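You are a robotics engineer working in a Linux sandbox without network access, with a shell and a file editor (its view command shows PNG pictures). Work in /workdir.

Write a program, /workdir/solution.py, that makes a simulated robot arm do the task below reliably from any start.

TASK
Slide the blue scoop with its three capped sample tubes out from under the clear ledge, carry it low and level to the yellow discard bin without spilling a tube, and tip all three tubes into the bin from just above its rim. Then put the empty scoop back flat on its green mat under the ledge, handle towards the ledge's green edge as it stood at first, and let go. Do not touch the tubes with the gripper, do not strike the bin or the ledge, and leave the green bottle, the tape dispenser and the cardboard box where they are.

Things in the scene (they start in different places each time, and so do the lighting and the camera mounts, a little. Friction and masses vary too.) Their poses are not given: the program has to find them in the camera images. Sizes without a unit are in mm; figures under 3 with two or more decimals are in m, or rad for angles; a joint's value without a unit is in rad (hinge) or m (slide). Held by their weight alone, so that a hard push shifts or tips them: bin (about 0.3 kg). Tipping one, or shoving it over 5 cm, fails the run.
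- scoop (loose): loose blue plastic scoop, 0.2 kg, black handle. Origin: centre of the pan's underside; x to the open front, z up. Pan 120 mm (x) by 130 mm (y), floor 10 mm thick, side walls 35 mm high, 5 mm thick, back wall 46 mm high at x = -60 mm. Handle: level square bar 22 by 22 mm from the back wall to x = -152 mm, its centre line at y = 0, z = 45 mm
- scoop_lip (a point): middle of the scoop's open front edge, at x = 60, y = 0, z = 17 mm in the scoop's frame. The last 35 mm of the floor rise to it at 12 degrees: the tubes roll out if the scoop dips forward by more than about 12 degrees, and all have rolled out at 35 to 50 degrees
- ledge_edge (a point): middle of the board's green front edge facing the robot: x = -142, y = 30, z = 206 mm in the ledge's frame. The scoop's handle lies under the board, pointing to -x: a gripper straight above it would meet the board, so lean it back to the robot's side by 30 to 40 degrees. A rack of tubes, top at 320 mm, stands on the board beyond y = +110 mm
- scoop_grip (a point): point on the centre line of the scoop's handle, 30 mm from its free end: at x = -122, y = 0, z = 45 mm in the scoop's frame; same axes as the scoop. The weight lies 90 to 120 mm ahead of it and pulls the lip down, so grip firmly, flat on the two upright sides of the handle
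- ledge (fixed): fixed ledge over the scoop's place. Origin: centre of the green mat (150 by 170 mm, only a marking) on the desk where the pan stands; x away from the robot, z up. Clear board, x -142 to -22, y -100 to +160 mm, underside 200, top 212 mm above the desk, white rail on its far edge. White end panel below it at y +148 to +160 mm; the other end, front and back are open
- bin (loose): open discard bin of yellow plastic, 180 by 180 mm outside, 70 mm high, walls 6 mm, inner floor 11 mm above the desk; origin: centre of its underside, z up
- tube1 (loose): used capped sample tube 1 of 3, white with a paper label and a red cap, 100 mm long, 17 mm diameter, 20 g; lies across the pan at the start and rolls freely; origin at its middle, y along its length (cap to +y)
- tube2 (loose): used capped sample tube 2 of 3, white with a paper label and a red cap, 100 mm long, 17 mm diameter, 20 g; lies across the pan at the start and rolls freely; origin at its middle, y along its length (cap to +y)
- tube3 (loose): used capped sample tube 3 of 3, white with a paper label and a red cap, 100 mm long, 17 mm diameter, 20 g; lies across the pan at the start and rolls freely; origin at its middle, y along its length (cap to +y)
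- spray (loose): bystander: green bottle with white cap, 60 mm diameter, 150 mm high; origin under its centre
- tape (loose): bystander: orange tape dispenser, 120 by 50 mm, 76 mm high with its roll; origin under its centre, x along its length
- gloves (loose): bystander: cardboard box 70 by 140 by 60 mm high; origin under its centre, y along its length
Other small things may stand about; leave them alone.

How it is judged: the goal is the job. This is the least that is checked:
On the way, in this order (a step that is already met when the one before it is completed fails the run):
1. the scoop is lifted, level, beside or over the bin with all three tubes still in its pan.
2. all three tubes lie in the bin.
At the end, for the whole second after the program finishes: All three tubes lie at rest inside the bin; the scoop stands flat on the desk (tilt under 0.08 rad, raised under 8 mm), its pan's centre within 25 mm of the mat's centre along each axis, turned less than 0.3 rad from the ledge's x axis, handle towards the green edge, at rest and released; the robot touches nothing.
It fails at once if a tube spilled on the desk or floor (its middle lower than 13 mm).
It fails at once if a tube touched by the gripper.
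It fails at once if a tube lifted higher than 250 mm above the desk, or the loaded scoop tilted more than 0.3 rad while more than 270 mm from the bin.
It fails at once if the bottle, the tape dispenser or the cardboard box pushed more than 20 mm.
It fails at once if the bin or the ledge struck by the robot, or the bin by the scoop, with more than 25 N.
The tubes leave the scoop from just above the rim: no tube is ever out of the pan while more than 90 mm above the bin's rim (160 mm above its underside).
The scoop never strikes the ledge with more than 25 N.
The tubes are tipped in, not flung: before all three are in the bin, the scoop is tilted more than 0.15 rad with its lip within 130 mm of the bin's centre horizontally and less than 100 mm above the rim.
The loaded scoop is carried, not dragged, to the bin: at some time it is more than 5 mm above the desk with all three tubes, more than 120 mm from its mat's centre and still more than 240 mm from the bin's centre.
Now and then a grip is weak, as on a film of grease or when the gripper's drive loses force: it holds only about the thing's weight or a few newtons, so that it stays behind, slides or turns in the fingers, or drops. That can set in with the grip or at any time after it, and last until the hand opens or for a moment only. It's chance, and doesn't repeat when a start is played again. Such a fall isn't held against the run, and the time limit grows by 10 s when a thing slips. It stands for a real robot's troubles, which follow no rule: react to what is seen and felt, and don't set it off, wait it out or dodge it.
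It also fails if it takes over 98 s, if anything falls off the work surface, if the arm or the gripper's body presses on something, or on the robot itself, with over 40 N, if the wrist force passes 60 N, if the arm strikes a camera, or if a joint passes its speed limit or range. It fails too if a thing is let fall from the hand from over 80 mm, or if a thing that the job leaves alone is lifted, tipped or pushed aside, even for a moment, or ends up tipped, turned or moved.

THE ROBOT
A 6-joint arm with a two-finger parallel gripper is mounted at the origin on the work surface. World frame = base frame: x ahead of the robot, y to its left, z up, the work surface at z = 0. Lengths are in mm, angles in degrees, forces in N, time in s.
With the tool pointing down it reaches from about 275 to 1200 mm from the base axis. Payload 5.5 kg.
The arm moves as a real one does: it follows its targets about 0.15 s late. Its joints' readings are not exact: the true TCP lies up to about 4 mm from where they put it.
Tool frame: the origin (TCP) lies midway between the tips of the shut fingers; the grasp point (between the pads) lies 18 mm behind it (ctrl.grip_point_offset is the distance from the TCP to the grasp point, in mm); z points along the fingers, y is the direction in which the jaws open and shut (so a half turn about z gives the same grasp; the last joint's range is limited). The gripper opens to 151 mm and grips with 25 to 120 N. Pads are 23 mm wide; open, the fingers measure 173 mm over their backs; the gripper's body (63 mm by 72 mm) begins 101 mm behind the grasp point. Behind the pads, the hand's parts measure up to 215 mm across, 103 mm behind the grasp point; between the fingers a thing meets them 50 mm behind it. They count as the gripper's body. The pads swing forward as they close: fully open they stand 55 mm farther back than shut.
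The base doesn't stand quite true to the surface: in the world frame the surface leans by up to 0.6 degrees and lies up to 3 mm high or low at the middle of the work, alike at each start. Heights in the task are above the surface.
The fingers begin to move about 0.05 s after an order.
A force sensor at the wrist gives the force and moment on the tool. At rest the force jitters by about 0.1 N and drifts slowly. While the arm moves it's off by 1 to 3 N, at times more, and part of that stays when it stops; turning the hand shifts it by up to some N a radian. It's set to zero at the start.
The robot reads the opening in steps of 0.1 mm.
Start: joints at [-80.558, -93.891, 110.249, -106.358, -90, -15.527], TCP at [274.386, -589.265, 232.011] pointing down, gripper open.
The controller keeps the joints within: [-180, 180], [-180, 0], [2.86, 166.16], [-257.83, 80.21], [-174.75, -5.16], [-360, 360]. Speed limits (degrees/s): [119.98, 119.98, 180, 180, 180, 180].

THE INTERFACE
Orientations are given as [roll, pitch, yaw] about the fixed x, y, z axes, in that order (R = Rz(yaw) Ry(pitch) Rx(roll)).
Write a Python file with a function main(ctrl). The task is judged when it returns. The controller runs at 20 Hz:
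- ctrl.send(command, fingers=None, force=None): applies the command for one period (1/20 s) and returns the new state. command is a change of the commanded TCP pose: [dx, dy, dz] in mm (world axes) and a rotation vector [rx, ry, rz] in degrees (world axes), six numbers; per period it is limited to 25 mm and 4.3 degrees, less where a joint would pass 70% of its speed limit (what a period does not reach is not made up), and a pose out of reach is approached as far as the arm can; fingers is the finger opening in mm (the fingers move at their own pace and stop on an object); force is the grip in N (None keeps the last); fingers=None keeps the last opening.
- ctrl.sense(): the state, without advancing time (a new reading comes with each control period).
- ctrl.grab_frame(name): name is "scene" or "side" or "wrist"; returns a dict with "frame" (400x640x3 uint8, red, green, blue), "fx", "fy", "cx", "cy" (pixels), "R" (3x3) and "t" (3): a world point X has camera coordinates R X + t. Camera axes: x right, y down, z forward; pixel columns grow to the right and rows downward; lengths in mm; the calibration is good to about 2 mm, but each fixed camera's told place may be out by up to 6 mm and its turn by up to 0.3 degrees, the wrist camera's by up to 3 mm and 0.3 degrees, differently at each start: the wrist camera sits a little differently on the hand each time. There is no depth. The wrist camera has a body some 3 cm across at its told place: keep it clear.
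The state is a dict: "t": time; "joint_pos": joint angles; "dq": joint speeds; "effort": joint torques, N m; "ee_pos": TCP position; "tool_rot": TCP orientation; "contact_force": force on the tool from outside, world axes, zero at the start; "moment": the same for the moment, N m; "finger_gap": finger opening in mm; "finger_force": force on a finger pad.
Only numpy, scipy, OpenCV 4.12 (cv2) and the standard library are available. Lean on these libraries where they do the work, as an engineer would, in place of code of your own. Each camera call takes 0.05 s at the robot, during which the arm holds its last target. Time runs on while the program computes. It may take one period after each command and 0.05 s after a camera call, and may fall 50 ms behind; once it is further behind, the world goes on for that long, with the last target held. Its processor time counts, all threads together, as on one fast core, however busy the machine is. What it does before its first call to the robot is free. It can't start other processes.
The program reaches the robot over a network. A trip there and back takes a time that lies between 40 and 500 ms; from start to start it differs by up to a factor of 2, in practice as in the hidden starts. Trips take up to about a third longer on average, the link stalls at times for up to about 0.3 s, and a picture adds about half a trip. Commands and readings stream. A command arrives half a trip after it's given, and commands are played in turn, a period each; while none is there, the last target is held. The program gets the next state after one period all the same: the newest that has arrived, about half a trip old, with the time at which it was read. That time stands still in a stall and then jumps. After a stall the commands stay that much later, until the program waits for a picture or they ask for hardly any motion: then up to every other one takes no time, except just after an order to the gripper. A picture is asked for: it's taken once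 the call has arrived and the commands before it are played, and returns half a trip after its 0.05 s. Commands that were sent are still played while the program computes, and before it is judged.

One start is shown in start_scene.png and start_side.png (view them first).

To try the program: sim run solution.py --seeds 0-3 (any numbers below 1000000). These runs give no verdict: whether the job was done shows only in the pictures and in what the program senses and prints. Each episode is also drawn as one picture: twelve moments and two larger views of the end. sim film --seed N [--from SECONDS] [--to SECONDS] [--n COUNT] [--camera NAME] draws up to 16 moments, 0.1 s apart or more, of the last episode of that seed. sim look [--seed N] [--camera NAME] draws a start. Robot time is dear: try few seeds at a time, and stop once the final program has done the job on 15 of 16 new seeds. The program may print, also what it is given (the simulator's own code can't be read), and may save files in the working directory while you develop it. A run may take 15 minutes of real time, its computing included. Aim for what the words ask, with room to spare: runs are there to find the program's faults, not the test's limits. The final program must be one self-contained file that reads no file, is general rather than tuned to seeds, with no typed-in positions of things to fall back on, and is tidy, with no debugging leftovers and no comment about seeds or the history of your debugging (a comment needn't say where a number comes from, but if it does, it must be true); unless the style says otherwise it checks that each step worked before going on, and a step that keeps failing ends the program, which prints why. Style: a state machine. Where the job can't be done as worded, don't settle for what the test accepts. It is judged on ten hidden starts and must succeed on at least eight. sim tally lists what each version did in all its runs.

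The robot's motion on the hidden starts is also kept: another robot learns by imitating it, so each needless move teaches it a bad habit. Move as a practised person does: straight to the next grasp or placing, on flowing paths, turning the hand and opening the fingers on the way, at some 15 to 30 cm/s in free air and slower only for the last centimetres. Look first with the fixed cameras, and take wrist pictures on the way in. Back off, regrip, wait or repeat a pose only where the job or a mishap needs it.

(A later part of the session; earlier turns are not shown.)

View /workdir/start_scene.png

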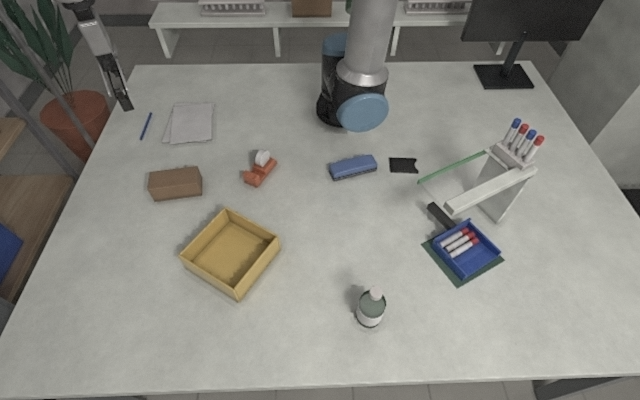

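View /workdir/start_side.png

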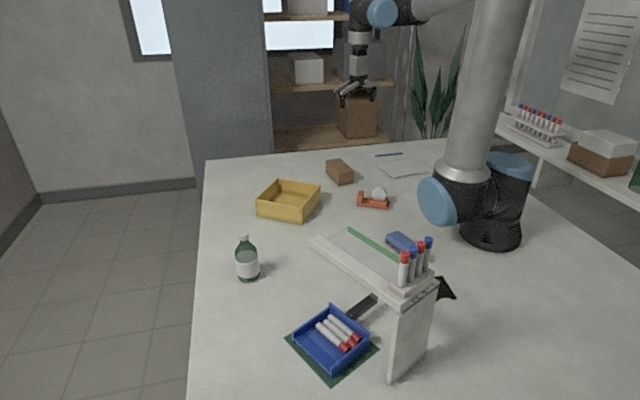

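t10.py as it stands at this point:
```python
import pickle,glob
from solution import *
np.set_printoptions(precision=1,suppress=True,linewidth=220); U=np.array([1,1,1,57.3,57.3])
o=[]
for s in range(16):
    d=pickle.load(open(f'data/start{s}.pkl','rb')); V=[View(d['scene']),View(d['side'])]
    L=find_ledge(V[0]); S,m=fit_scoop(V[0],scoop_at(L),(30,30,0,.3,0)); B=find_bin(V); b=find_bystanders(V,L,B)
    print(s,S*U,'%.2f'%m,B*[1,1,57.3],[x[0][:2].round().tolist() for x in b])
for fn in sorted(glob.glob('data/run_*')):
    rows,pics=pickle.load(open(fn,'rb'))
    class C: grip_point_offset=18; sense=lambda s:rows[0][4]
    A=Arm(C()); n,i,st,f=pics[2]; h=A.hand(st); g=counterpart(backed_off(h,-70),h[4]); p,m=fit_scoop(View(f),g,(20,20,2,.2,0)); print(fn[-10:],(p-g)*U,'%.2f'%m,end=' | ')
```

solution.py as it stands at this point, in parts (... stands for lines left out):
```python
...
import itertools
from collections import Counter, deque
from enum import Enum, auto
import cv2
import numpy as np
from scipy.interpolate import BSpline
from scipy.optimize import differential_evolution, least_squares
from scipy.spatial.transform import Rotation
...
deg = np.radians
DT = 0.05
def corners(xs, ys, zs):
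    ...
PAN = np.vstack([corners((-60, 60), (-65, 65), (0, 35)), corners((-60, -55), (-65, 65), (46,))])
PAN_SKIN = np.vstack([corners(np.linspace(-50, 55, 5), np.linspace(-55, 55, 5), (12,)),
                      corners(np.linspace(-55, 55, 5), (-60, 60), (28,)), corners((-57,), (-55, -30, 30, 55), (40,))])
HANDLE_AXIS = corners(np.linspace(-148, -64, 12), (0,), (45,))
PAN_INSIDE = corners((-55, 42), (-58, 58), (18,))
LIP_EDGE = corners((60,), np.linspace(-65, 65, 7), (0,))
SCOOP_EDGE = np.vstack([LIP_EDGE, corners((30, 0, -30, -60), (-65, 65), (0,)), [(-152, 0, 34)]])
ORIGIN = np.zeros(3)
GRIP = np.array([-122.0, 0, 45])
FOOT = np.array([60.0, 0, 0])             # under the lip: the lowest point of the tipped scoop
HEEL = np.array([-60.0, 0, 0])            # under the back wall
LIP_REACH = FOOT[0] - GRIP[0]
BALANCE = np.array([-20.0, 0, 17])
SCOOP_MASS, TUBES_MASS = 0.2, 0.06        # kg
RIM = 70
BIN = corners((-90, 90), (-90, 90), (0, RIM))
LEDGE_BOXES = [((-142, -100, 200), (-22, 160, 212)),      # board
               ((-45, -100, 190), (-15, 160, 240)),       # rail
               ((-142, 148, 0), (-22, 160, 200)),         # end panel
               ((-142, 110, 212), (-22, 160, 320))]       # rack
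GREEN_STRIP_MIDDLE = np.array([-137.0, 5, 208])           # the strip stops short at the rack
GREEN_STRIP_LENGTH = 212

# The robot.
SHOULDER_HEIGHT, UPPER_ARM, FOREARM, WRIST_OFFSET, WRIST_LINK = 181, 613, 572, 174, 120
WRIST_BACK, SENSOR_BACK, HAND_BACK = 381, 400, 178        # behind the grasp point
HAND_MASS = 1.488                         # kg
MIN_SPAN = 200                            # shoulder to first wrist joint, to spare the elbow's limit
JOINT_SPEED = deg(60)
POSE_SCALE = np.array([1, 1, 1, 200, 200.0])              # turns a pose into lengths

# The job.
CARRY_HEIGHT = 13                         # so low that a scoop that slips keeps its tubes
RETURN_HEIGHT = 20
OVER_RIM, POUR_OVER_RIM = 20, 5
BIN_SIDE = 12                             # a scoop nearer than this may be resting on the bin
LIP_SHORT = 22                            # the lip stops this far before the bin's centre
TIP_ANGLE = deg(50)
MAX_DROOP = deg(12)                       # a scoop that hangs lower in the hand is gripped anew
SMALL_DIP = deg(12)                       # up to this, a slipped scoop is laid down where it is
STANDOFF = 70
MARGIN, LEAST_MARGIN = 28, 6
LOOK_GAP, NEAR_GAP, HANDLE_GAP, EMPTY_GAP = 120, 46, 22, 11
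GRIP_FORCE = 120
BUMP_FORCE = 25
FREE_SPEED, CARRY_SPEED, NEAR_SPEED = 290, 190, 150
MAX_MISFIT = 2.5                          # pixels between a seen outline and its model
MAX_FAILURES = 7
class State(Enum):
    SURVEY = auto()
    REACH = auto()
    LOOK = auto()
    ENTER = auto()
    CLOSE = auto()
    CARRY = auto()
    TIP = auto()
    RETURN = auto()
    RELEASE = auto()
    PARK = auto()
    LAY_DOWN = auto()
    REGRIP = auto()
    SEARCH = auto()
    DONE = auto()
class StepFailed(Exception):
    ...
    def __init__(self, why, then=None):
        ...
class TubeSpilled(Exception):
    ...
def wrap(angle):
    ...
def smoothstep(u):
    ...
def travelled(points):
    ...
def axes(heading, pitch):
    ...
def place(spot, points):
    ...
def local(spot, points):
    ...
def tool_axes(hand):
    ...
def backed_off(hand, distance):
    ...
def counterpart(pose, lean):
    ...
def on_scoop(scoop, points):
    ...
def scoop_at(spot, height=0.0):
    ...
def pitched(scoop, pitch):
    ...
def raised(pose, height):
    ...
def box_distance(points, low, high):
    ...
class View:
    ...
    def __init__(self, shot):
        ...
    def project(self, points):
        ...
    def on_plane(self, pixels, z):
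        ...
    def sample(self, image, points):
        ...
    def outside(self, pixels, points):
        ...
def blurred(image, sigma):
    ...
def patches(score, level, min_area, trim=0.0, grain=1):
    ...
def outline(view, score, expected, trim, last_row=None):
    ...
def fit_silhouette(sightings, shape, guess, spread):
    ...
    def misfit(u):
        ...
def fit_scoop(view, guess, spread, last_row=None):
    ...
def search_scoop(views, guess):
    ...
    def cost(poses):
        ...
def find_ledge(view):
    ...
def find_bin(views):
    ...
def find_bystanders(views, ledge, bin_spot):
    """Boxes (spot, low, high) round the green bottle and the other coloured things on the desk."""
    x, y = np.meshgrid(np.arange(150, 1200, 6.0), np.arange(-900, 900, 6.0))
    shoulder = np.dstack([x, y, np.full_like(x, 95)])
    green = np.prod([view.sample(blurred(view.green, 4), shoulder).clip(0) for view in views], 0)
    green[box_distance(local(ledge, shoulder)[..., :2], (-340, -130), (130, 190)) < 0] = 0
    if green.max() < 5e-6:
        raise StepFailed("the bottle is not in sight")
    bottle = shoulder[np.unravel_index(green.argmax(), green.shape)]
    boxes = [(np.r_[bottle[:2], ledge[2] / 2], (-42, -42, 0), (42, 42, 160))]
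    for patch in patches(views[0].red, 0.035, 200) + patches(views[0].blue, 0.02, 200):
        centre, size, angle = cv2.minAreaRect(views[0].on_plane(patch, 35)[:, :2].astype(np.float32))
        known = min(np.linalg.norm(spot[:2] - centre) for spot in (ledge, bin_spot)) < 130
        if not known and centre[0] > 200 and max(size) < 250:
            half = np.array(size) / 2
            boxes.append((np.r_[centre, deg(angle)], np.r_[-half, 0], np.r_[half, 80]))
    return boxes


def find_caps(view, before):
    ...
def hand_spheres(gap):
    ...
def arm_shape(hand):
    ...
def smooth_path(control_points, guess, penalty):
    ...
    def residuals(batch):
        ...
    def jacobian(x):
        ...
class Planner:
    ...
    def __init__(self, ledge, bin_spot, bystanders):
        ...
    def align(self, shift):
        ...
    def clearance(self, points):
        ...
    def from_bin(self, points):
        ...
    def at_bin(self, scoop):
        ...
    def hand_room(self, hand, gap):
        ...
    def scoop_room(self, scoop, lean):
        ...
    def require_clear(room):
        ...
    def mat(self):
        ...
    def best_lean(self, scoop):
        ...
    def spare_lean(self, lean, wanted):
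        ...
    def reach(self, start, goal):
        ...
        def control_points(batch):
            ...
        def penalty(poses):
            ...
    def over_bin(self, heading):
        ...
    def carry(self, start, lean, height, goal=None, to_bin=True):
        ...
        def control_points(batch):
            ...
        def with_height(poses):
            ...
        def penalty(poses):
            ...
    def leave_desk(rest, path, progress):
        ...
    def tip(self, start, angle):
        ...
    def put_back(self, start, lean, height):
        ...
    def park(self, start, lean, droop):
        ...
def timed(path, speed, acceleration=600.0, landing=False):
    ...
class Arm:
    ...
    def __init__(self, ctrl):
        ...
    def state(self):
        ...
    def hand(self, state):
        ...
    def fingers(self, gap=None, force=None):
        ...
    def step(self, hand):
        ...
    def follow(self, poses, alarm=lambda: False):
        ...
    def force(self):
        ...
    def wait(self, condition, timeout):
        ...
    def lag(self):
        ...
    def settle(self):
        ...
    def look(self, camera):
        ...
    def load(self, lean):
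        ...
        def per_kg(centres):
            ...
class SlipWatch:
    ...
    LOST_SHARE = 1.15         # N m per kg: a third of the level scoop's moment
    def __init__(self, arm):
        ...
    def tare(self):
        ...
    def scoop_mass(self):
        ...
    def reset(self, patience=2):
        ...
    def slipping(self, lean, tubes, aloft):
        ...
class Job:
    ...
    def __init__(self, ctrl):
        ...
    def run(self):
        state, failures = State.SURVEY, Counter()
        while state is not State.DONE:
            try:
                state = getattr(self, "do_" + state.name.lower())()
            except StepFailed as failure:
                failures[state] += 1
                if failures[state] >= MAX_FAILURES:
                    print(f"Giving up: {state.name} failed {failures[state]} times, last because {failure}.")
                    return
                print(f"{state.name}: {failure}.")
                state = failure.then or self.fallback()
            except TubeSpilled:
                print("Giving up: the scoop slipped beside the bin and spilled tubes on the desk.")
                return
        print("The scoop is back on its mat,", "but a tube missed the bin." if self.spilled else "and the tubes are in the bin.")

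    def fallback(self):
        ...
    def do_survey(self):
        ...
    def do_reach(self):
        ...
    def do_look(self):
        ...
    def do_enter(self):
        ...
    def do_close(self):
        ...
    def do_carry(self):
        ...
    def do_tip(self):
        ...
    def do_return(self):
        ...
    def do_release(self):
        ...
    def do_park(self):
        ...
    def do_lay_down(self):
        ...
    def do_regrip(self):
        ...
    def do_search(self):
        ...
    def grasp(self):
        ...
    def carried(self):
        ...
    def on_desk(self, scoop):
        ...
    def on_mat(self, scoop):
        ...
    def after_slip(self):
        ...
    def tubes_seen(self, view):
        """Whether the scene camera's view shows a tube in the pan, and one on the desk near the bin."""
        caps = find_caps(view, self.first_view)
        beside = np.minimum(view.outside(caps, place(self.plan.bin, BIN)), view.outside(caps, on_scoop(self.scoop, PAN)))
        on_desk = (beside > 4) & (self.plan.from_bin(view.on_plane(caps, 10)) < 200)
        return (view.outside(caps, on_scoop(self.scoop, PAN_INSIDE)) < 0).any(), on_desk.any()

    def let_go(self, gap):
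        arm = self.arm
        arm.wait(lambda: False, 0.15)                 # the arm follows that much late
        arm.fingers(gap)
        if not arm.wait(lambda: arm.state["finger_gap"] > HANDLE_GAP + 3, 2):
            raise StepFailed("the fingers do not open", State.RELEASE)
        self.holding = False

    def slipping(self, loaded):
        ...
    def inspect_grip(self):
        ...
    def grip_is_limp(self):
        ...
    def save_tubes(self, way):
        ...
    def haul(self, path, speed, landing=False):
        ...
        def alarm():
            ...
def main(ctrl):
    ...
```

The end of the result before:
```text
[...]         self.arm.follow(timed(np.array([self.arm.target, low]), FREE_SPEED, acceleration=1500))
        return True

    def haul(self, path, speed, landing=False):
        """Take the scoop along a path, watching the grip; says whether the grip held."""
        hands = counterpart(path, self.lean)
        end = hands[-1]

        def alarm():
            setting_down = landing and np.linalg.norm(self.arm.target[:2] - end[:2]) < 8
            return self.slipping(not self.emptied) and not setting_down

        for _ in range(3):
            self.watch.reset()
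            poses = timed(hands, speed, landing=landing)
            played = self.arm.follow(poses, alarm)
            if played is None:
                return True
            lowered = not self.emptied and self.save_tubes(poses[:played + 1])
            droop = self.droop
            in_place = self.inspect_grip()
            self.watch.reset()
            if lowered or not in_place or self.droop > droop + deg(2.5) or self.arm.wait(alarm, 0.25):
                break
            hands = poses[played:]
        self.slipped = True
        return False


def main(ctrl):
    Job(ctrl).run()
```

```bash
cd /workdir && cp solution.py v2.py && python3 - <<'E'
s=open('solution.py').read()
def rep(a,b):
    global s
    assert s.count(a)==1,a
    s=s.replace(a,b)
rep('''        print("The scoop is back on its mat,", "but a tube missed the bin." if self.spilled else "and the tubes are in the bin.")
''','''        outcome = "but a tube missed the bin" if self.spilled else "and the tubes are in the bin"
        print(f"The scoop is back on its mat, {outcome}.")
''')
rep('''        beside = np.minimum(view.outside(caps, place(self.plan.bin, BIN)), view.outside(caps, on_scoop(self.scoop, PAN)))
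''','''        holders = place(self.plan.bin, BIN), on_scoop(self.scoop, PAN)
        beside = np.min([view.outside(caps, holder) for holder in holders], 0)
''')
rep('''        arm.wait(lambda: False, 0.15)                 # the arm follows that much late
''','''        arm.follow([arm.target] * ARM_LAG)
''')
rep('''JOINT_SPEED = deg(60)
''','''JOINT_SPEED = deg(60)
ARM_LAG = 3                               # periods by which the arm trails its targets
''')
rep("np.r_[bottle[:2], ledge[2] / 2]","np.r_[bottle[:2], 0]")
open('solution.py','w').write(s)
E
awk 'length>120{print FILENAME": "FNR": "length}' solution.py; python3 -m pyflakes solution.py 2>/dev/null; time python3 t10.py 2>&1 | tail -40
```

```bash
cd /workdir && time python3 t8.py 1 2>&1 | tail -20; sim tally | tail -40
```

```text
0 [486.9 234.   45.    6.1   0. ] 0.38 [ 620.4 -313.4   51.2] [[762.0, 6.0], [381.0, -505.0], [400.0, -988.0], [297.0, -264.0], [301.0, 16.0]]
1 [494.9 253.4  45.   26.7   0. ] 0.41 [ 617.9 -322.3   85. ] [[768.0, -18.0], [410.0, -510.0], [332.0, -310.0], [319.0, 13.0], [586.0, -889.0]]
2 [463.2 248.5  45.   -1.1   0. ] 0.61 [ 640.7 -296.6   65.9] [[780.0, 30.0], [443.0, -930.0], [373.0, -521.0], [339.0, -313.0], [314.0, 18.0]]
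3 [450.9 194.9  45.   13.1   0. ] 0.62 [ 634.8 -269.1   49.8] [[792.0, -24.0], [438.0, -979.0], [397.0, -520.0], [320.0, -313.0], [316.0, 13.0]]
4 [502.3 255.1  45.    2.1   0. ] 0.92 [ 654.1 -327.1   81.6] [[786.0, 0.0], [365.0, -517.0], [310.0, -315.0], [305.0, 14.0]]
5 [488.4 280.6  45.    3.6   0. ] 0.56 [ 623.2 -272.7   74.9] [[774.0, 24.0], [367.0, -507.0], [335.0, -333.0], [369.0, -1039.0], [311.0, 11.0]]
6 [493.6 227.7  45.   10.1   0. ] 0.68 [ 600.7 -251.3   79.4] [[762.0, -48.0], [389.0, -511.0], [318.0, -351.0], [588.0, -911.0], [315.0, 13.0]]
7 [481.5 294.3  45.   12.2   0. ] 0.50 [ 643.5 -274.7  -30.4] [[768.0, -6.0], [380.0, -511.0], [312.0, -310.0], [309.0, 17.0]]
8 [495.7 267.9  45.   21.9   0. ] 0.68 [ 635.  -280.2   91.5] [[762.0, -36.0], [388.0, -509.0], [405.0, -997.0], [308.0, -318.0], [322.0, 11.0]]
9 [513.6 191.   45.   28.8   0. ] 0.46 [ 637.4 -309.2   62.8] [[786.0, 48.0], [369.0, -515.0], [335.0, -282.0], [308.0, 17.0]]
10 [514.6 194.2  45.   11.7   0. ] 0.44 [ 643.4 -326.2  -29.7] [[792.0, -18.0], [392.0, -527.0], [307.0, -328.0], [315.0, 20.0]]
11 [445.2 268.3  45.   -0.7   0. ] 0.53 [ 624.8 -257.1    4.5] [[768.0, -18.0], [369.0, -519.0], [318.0, -333.0], [309.0, 9.0]]
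12 [468.4 293.7  45.    3.6   0. ] 0.63 [ 659.5 -316.4   80.7] [[792.0, 12.0], [379.0, -500.0], [346.0, -296.0], [319.0, 13.0]]
13 [489.4 308.6  45.    2.3   0. ] 0.68 [ 590.1 -254.7   61. ] [[786.0, 30.0], [369.0, -527.0], [341.0, -344.0], [313.0, 15.0]]
14 [514.1 192.1  45.   28.    0. ] 0.30 [ 635.2 -233.   -18.3] [[792.0, -12.0], [369.0, -487.0], [286.0, -342.0], [588.0, -907.0], [312.0, 17.0]]
15 [493.8 283.   45.    1.8   0. ] 0.44 [ 599.3 -283.7  -24.6] [[786.0, -24.0], [398.0, -520.0], [334.0, -318.0], [315.0, 15.0], [579.0, -896.0]]
_55977.pkl [-1.8 -0.6 -5.   0.7  0. ] 0.66 | _80176.pkl [ 5.1 -1.9 -6.8  0.9  0. ] 0.87 | 101615.pkl [-9.7  7.5 -5.6  0.3  0. ] 0.70 | _70520.pkl [ 3.4  4.3 -7.8  0.4  0. ] 1.14 | _43105.pkl [ 1.1 -0.6 -5.9  0.4  0. ] 1.12 | _70520.pkl [ 3.6  4.3 -7.8  0.4  0. ] 1.14 | 101615.pkl [-9.7  7.5 -5.6  0.3  0. ] 0.69 | _68152.pkl [-1.2 -3.2 -7.1 -0.1  0. ] 0.90 | _89221.pkl [ 1.7  3.5 -8.6  0.5  0. ] 0.88 | _72773.pkl [ 2.9  3.4 -6.6 -0.6  0. ] 1.03 | 120694.pkl [-6.7  4.8 -4.9 -0.8  0. ] 0.80 | _73131.pkl [ 3.1  3.9 -6.1 -0.2  0. ] 0.84 | _98127.pkl [ 6.8  5.6 -4.1  0.7  0. ] 0.57 | _50114.pkl [ 1.6 -0.9 -4.  -0.2  0. ] 0.85 | _72258.pkl [-5.   1.  -4.1 -0.2  0. ] 0.77 | _57130.pkl [-7.1  2.7 -6.6  0.1  0. ] 0.72 | _91939.pkl [-3.1 -0.4 -4.   0.3  0. ] 0.93 | _74356.pkl [ 8.8 -1.2 -6.9 -0.6  0. ] 0.92 | _45573.pkl [-6.2  6.5 -5.5  0.3  0. ] 0.68 | 104549.pkl [-2.  -6.3 -5.1  0.4  0. ] 0.69 | _60836.pkl [ 4.6 -2.  -8.5 -0.1  0. ] 0.86 | _92562.pkl [ 1.4  1.  -6.1  0.3  0. ] 0.79 | 

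real	0m2.268s
user	0m2.409s
sys	0m0.226s
```

```text
lean | reach clr span T | carry | back | scoop clr c,t,b | heading minlean wiggle
[ 31.   34.6 188.4   3.6  24.4 184.9   2.8  19.2 183.3   3.2  20.    5.    5.  -59.9  -1.3  -0. ]
[ 33.   36.9 200.1   3.6  25.6 194.5   2.8  24.3 188.4   3.2  20.    5.    5.  -57.9   0.   -0. ]
[ 35.   46.1 216.2   3.9  30.8 199.8   3.1  28.  199.8   3.5  20.    5.    5.  -51.5   0.    0. ]
[ 38.   52.4 222.7   4.2  39.3 239.    3.5  31.  228.1   3.7  20.    5.    5.  -39.8   0.    0. ]
[ 38.   56.2 239.2   4.4  42.  265.1   3.6  33.1 262.5   3.8  20.    5.    5.  -26.7   0.   17.1]
versions 1-5: 23 runs
version 6, dev_6.py: 1 runs, on seeds 6; peak wrist force 7 N, highest fall 40 mm, largest shift of a thing to be left alone 0 mm
version 7, dev_7.py: 1 runs, on seeds 7; peak wrist force 24 N, highest fall 64 mm, largest shift of a thing to be left alone 0 mm
version 8, dev_8.py: 1 runs, on seeds 8; peak wrist force 17 N, highest fall 68 mm, largest shift of a thing to be left alone 0 mm
version 9, dev_9.py: 1 runs, on seeds 9; peak wrist force 67 N, highest fall 57 mm, largest shift of a thing to be left alone 0 mm
version 10, dev_9.py: 1 runs, on seeds 9; peak wrist force 10 N, highest fall 58 mm, largest shift of a thing to be left alone 0 mm
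version 11, dev_8.py: 1 runs, on seeds 8; peak wrist force 9 N, highest fall 48 mm, largest shift of a thing to be left alone 0 mm
version 12, dev_10.py: 1 runs, on seeds 10; peak wrist force 6 N, highest fall 64 mm, largest shift of a thing to be left alone 0 mm
version 13, dev.py: 6 runs, on seeds 11-16; peak wrist force 9 N, highest fall 70 mm, largest shift of a thing to be left alone 0 mm
version 14, dev_17.py: 1 runs, on seeds 17; peak wrist force 14 N, highest fall 53 mm, largest shift of a thing to be left alone 0 mm
version 15, dev_18.py: 1 runs, on seeds 18; peak wrist force 25 N, highest fall 57 mm, largest shift of a thing to be left alone 0 mm
version 16, dev_19.py: 1 runs, on seeds 19; peak wrist force 6 N, highest fall 53 mm, largest shift of a thing to be left alone 0 mm
version 17, dev_20.py: 1 runs, on seeds 20; peak wrist force 6 N, highest fall 53 mm, largest shift of a thing to be left alone 0 mm
The program as it stands hasn't run.

real	1m20.588s
user	2m32.907s
sys	0m2.822s
```

```bash
cd /workdir && python3 - <<'E'
s=open('solution.py').read()
def rep(a,b):
    global s
    assert s.count(a)==1,a
    s=s.replace(a,b)
rep('''        arm.follow([arm.target] * ARM_LAG)
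''','''        for _ in range(ARM_LAG):
            arm.step(arm.target)
''')
open('solution.py','w').write(s)
E
sim run solution.py --seeds 100-103
```

```text
seed 100: ran (18.75 s, 0.2 s of it while the program computed)
  peaks (forces smoothed over 0.04 s; joint_speed as a share of its limit): {'wrist_N': 7.55, 'joint_speed': 0.51}
  printed:
    The scoop is back on its mat, and the tubes are in the bin.
seed 101: ran (18.61 s, 0.18 s of it while the program computed)
  peaks (forces smoothed over 0.04 s; joint_speed as a share of its limit): {'wrist_N': 7.65, 'joint_speed': 0.52}
  printed:
    The scoop is back on its mat, and the tubes are in the bin.
seed 102: ran (19.15 s, 0.19 s of it while the program computed)
  peaks (forces smoothed over 0.04 s; joint_speed as a share of its limit): {'wrist_N': 6.18, 'joint_speed': 0.44}
  printed:
    The scoop is back on its mat, and the tubes are in the bin.
seed 103: ran (18.45 s, 0.3 s of it while the program computed)
  peaks (forces smoothed over 0.04 s; joint_speed as a share of its limit): {'wrist_N': 5.92, 'joint_speed': 0.41}
  printed:
    The scoop is back on its mat, and the tubes are in the bin.
seed 100 drawn, picture: /workdir/pics/film_44_100.png
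seed 101 drawn, picture: /workdir/pics/film_44_101.png
seed 102 drawn, picture: /workdir/pics/film_44_102.png
seed 103 drawn, picture: /workdir/pics/film_44_103.png
4 run
```

View /workdir/pics/film_44_100.png

View /workdir/pics/film_44_101.png

View /workdir/pics/film_44_102.png

View /workdir/pics/film_44_103.png

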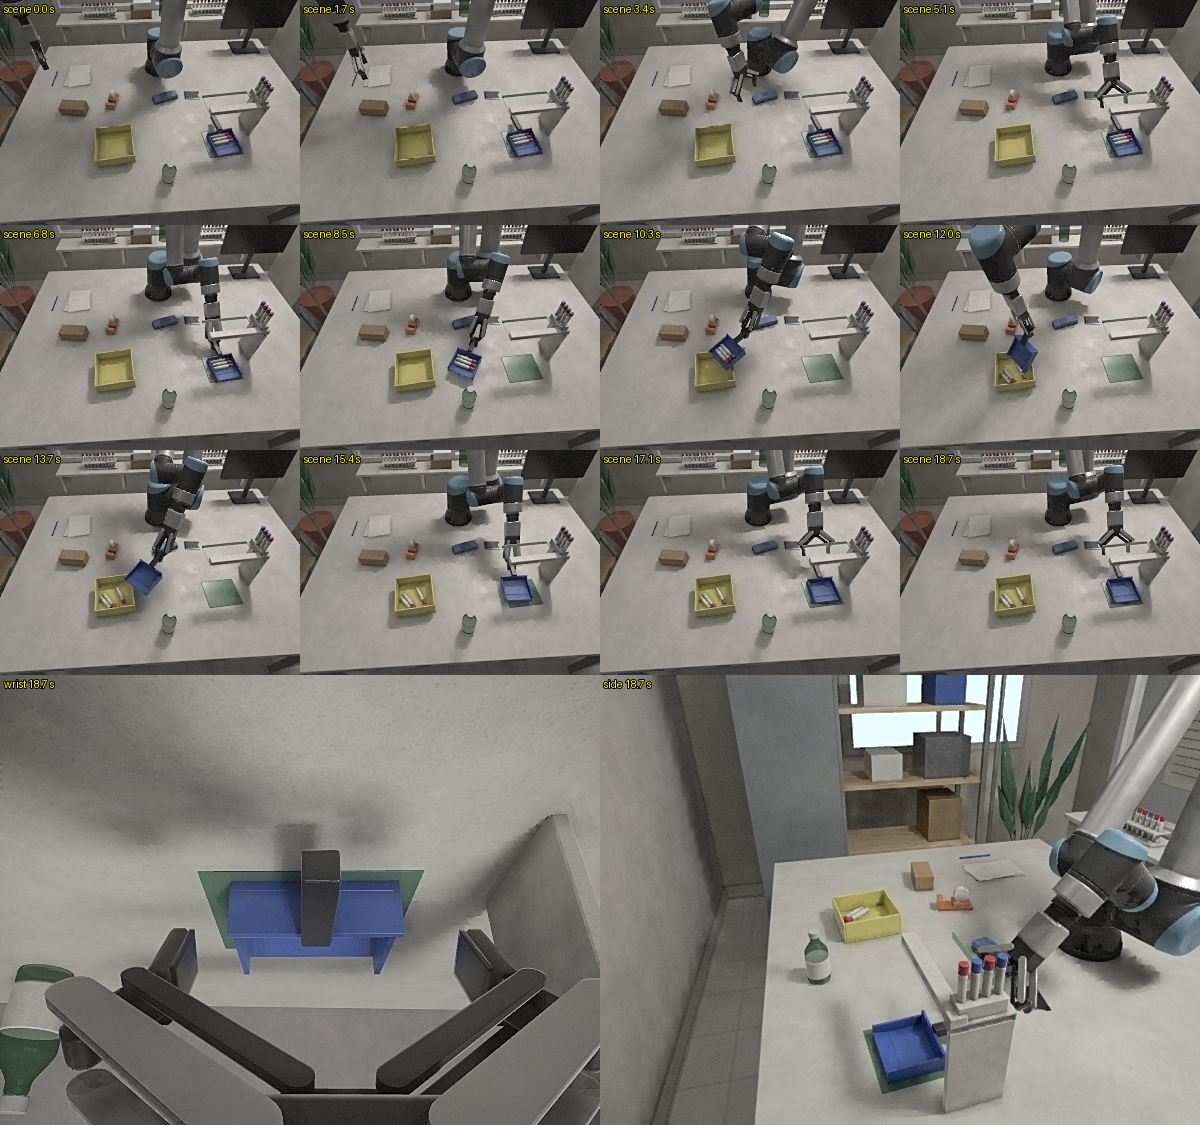

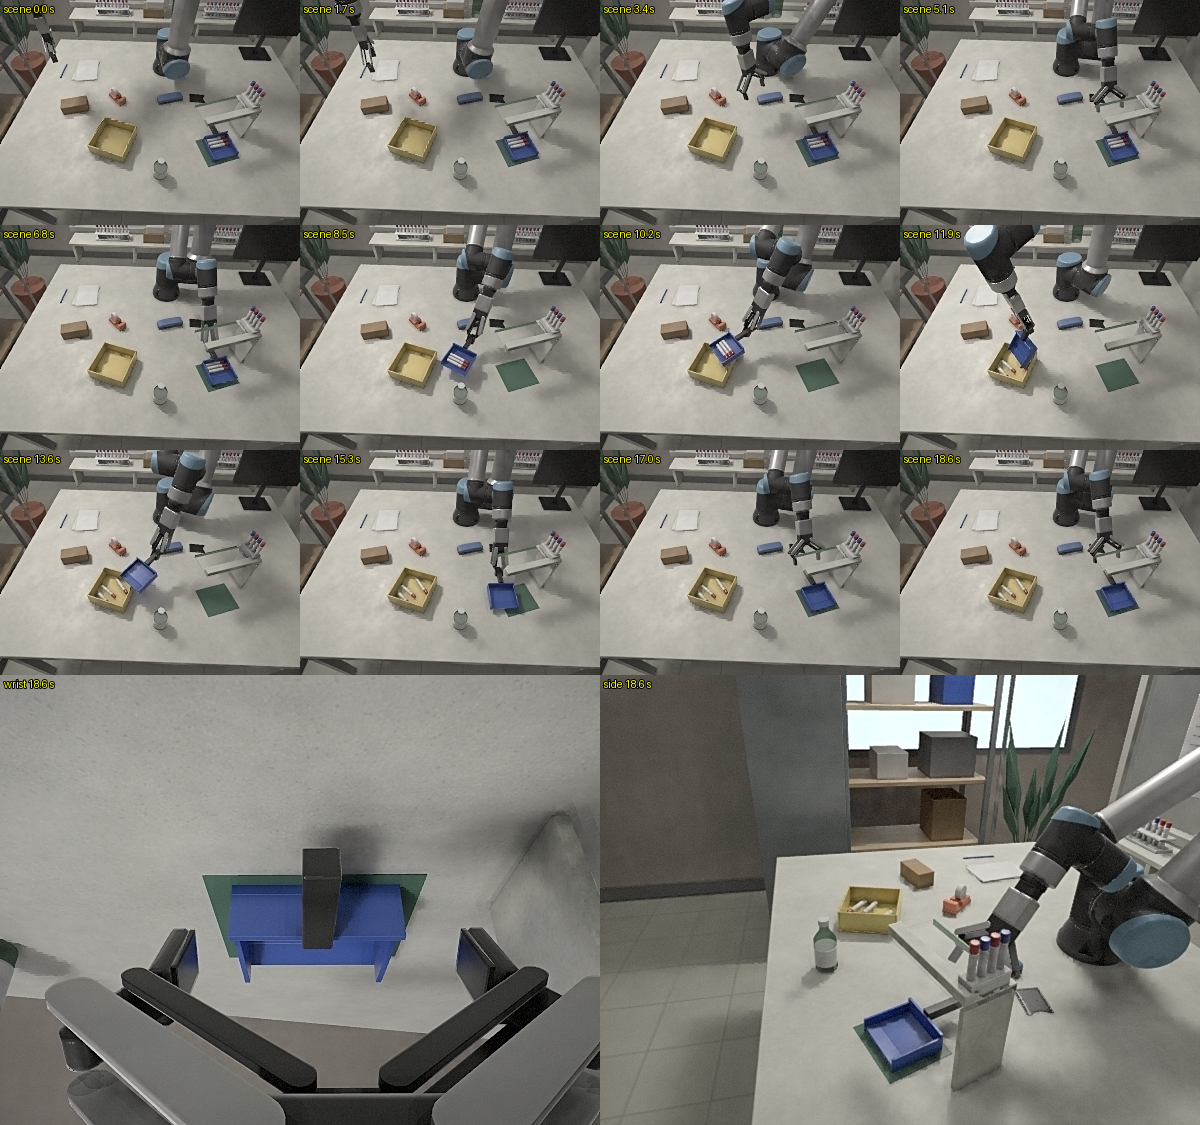

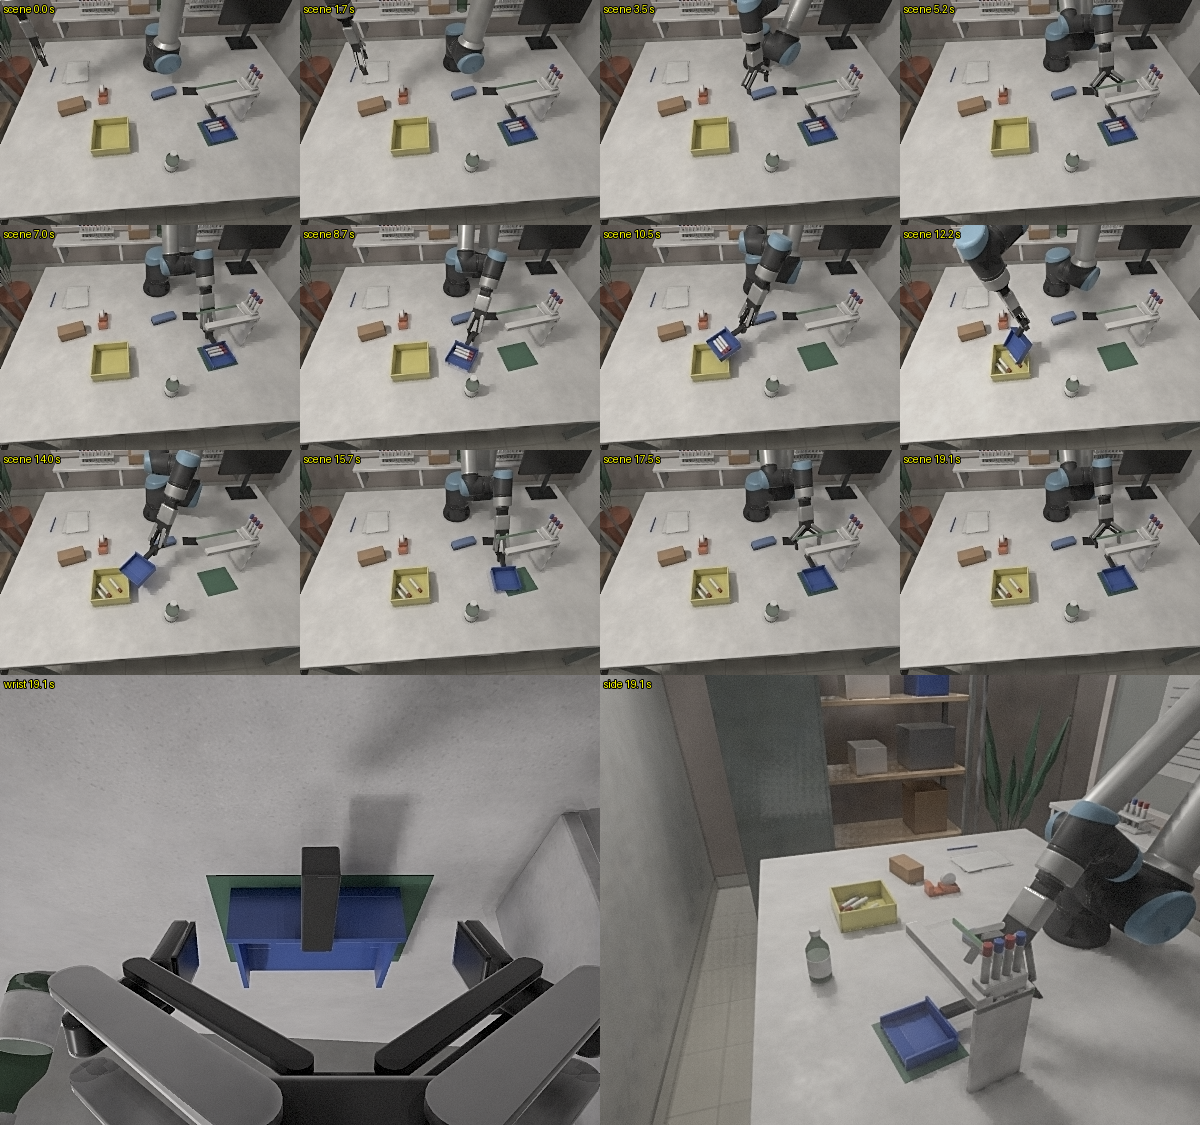

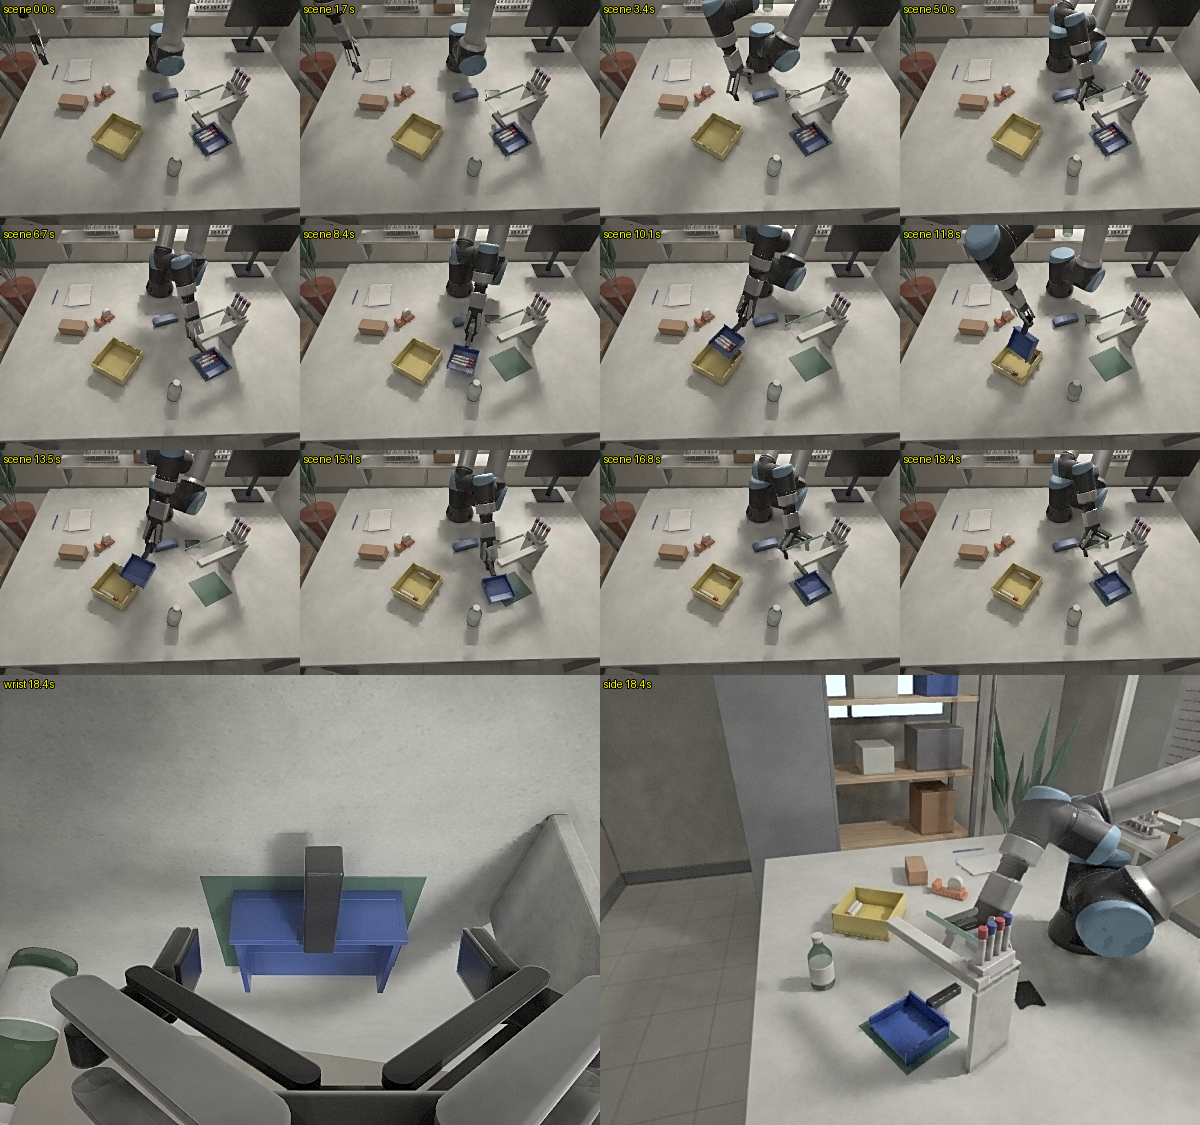

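```bash
cd /workdir && sim film --seed 103 --from 11.2 --to 18.4 --n 4 --camera side; python3 -c "
import cv2
im=cv2.imread('pics/film_44_103.png')
a=cv2.resize(im[550:630,980:1060],None,fx=7,fy=7,interpolation=cv2.INTER_CUBIC)
b=cv2.resize(im[875:955,825:915],None,fx=7,fy=7,interpolation=cv2.INTER_CUBIC)
cv2.imwrite('m.png',cv2.hconcat([a,b]))"; cat logw.py hook.py | head -120
```

View /workdir/m.png

```text
picture: /workdir/pics/part_4_103.png

import pickle as _p, time as _t
class _Log:
    def __init__(s,c): s.c=c; s.rows=[]; s.pics=[]; s.grip_point_offset=c.grip_point_offset; s.MotionError=c.MotionError; s.tag=''
    def send(s,cmd,fingers=None,force=None):
        r=s.c.send(cmd,fingers=fingers,force=force); s.rows.append((s.tag,np.array(cmd),fingers,force,r)); return r
    def sense(s): return s.c.sense()
    def grab_frame(s,n):
        f=s.c.grab_frame(n); s.pics.append((n,len(s.rows),s.c.sense(),f)); return f
    def save(s):
        f='data/run_%d_%d.pkl'%(_t.time_ns()//1000%10**9,abs(s.pics[0][3]['t'][0])*1000); _p.dump((s.rows,s.pics),open(f,'wb')); print('LOG',f)

np.set_printoptions(precision=1,suppress=True,linewidth=200)
_U=np.array([1,1,1,57.3,57.3])
_fs=fit_scoop
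def fit_scoop(views,guess,*a,**k):
    p,m=_fs(views,guess,*a,**k); print('    fit',p*_U,'d',(p-guess)*_U,'m %.2f'%m); return p,m
_ss=search_scoop
def search_scoop(v,g):
    p=_ss(v,g); print('    search',p*_U); return p
def main(c0):
    c=_Log(c0); c=_wrap(c); j=Job(c); c.job=j
    for st in State:
        n='do_'+st.name.lower()
        if hasattr(j,n):
            def mk(f,n):
                def g():
                    c.tag=n; c.since=len(c.rows); print('%.1f'%j.arm.state['t'],n,'droop %.1f m %.3f'%(j.droop*57.3,j.watch.scoop_mass())); return f()
                return g
            setattr(j,n,mk(getattr(j,n),n[3:]))
    try: j.run()
    finally:
        if j.plan: print('ledge',j.plan.ledge*[1,1,57.3],'desk %.1f lean %.0f'%(j.plan.desk,j.lean*57.3),'off',local(j.plan.ledge,on_scoop(j.scoop,np.zeros(3))))
        try:
            w=[p for p in c.pics if p[0]=='wrist'][-1]; v=View(w[3]); P=patches(v.green,.012,60,.3)
            q=local([*on_scoop(j.scoop,np.zeros(3))[:2],j.scoop[3]],v.on_plane(np.vstack([p for p in P if abs(p.mean(0)[0]-330)<150]),j.plan.desk))
            q=q[(abs(q[:,0])<110)&(abs(q[:,1])<120)]
            print('scoop off true mat: x %.1f y %.1f (mat width %.0f)'%(-75-q[:,0].min(),-(q[:,1].min()+q[:,1].max())/2,np.ptp(q[:,1])))
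            V=[View(c.grab_frame(n)) for n in('scene','side')]; print('bin moved',(find_bin(V)-j.plan.bin)[:2],'caps',len(find_caps(V[0],j.first_view)))
        except Exception as e: print('hook',e)
        c.save()
def _wrap(c): return c
```

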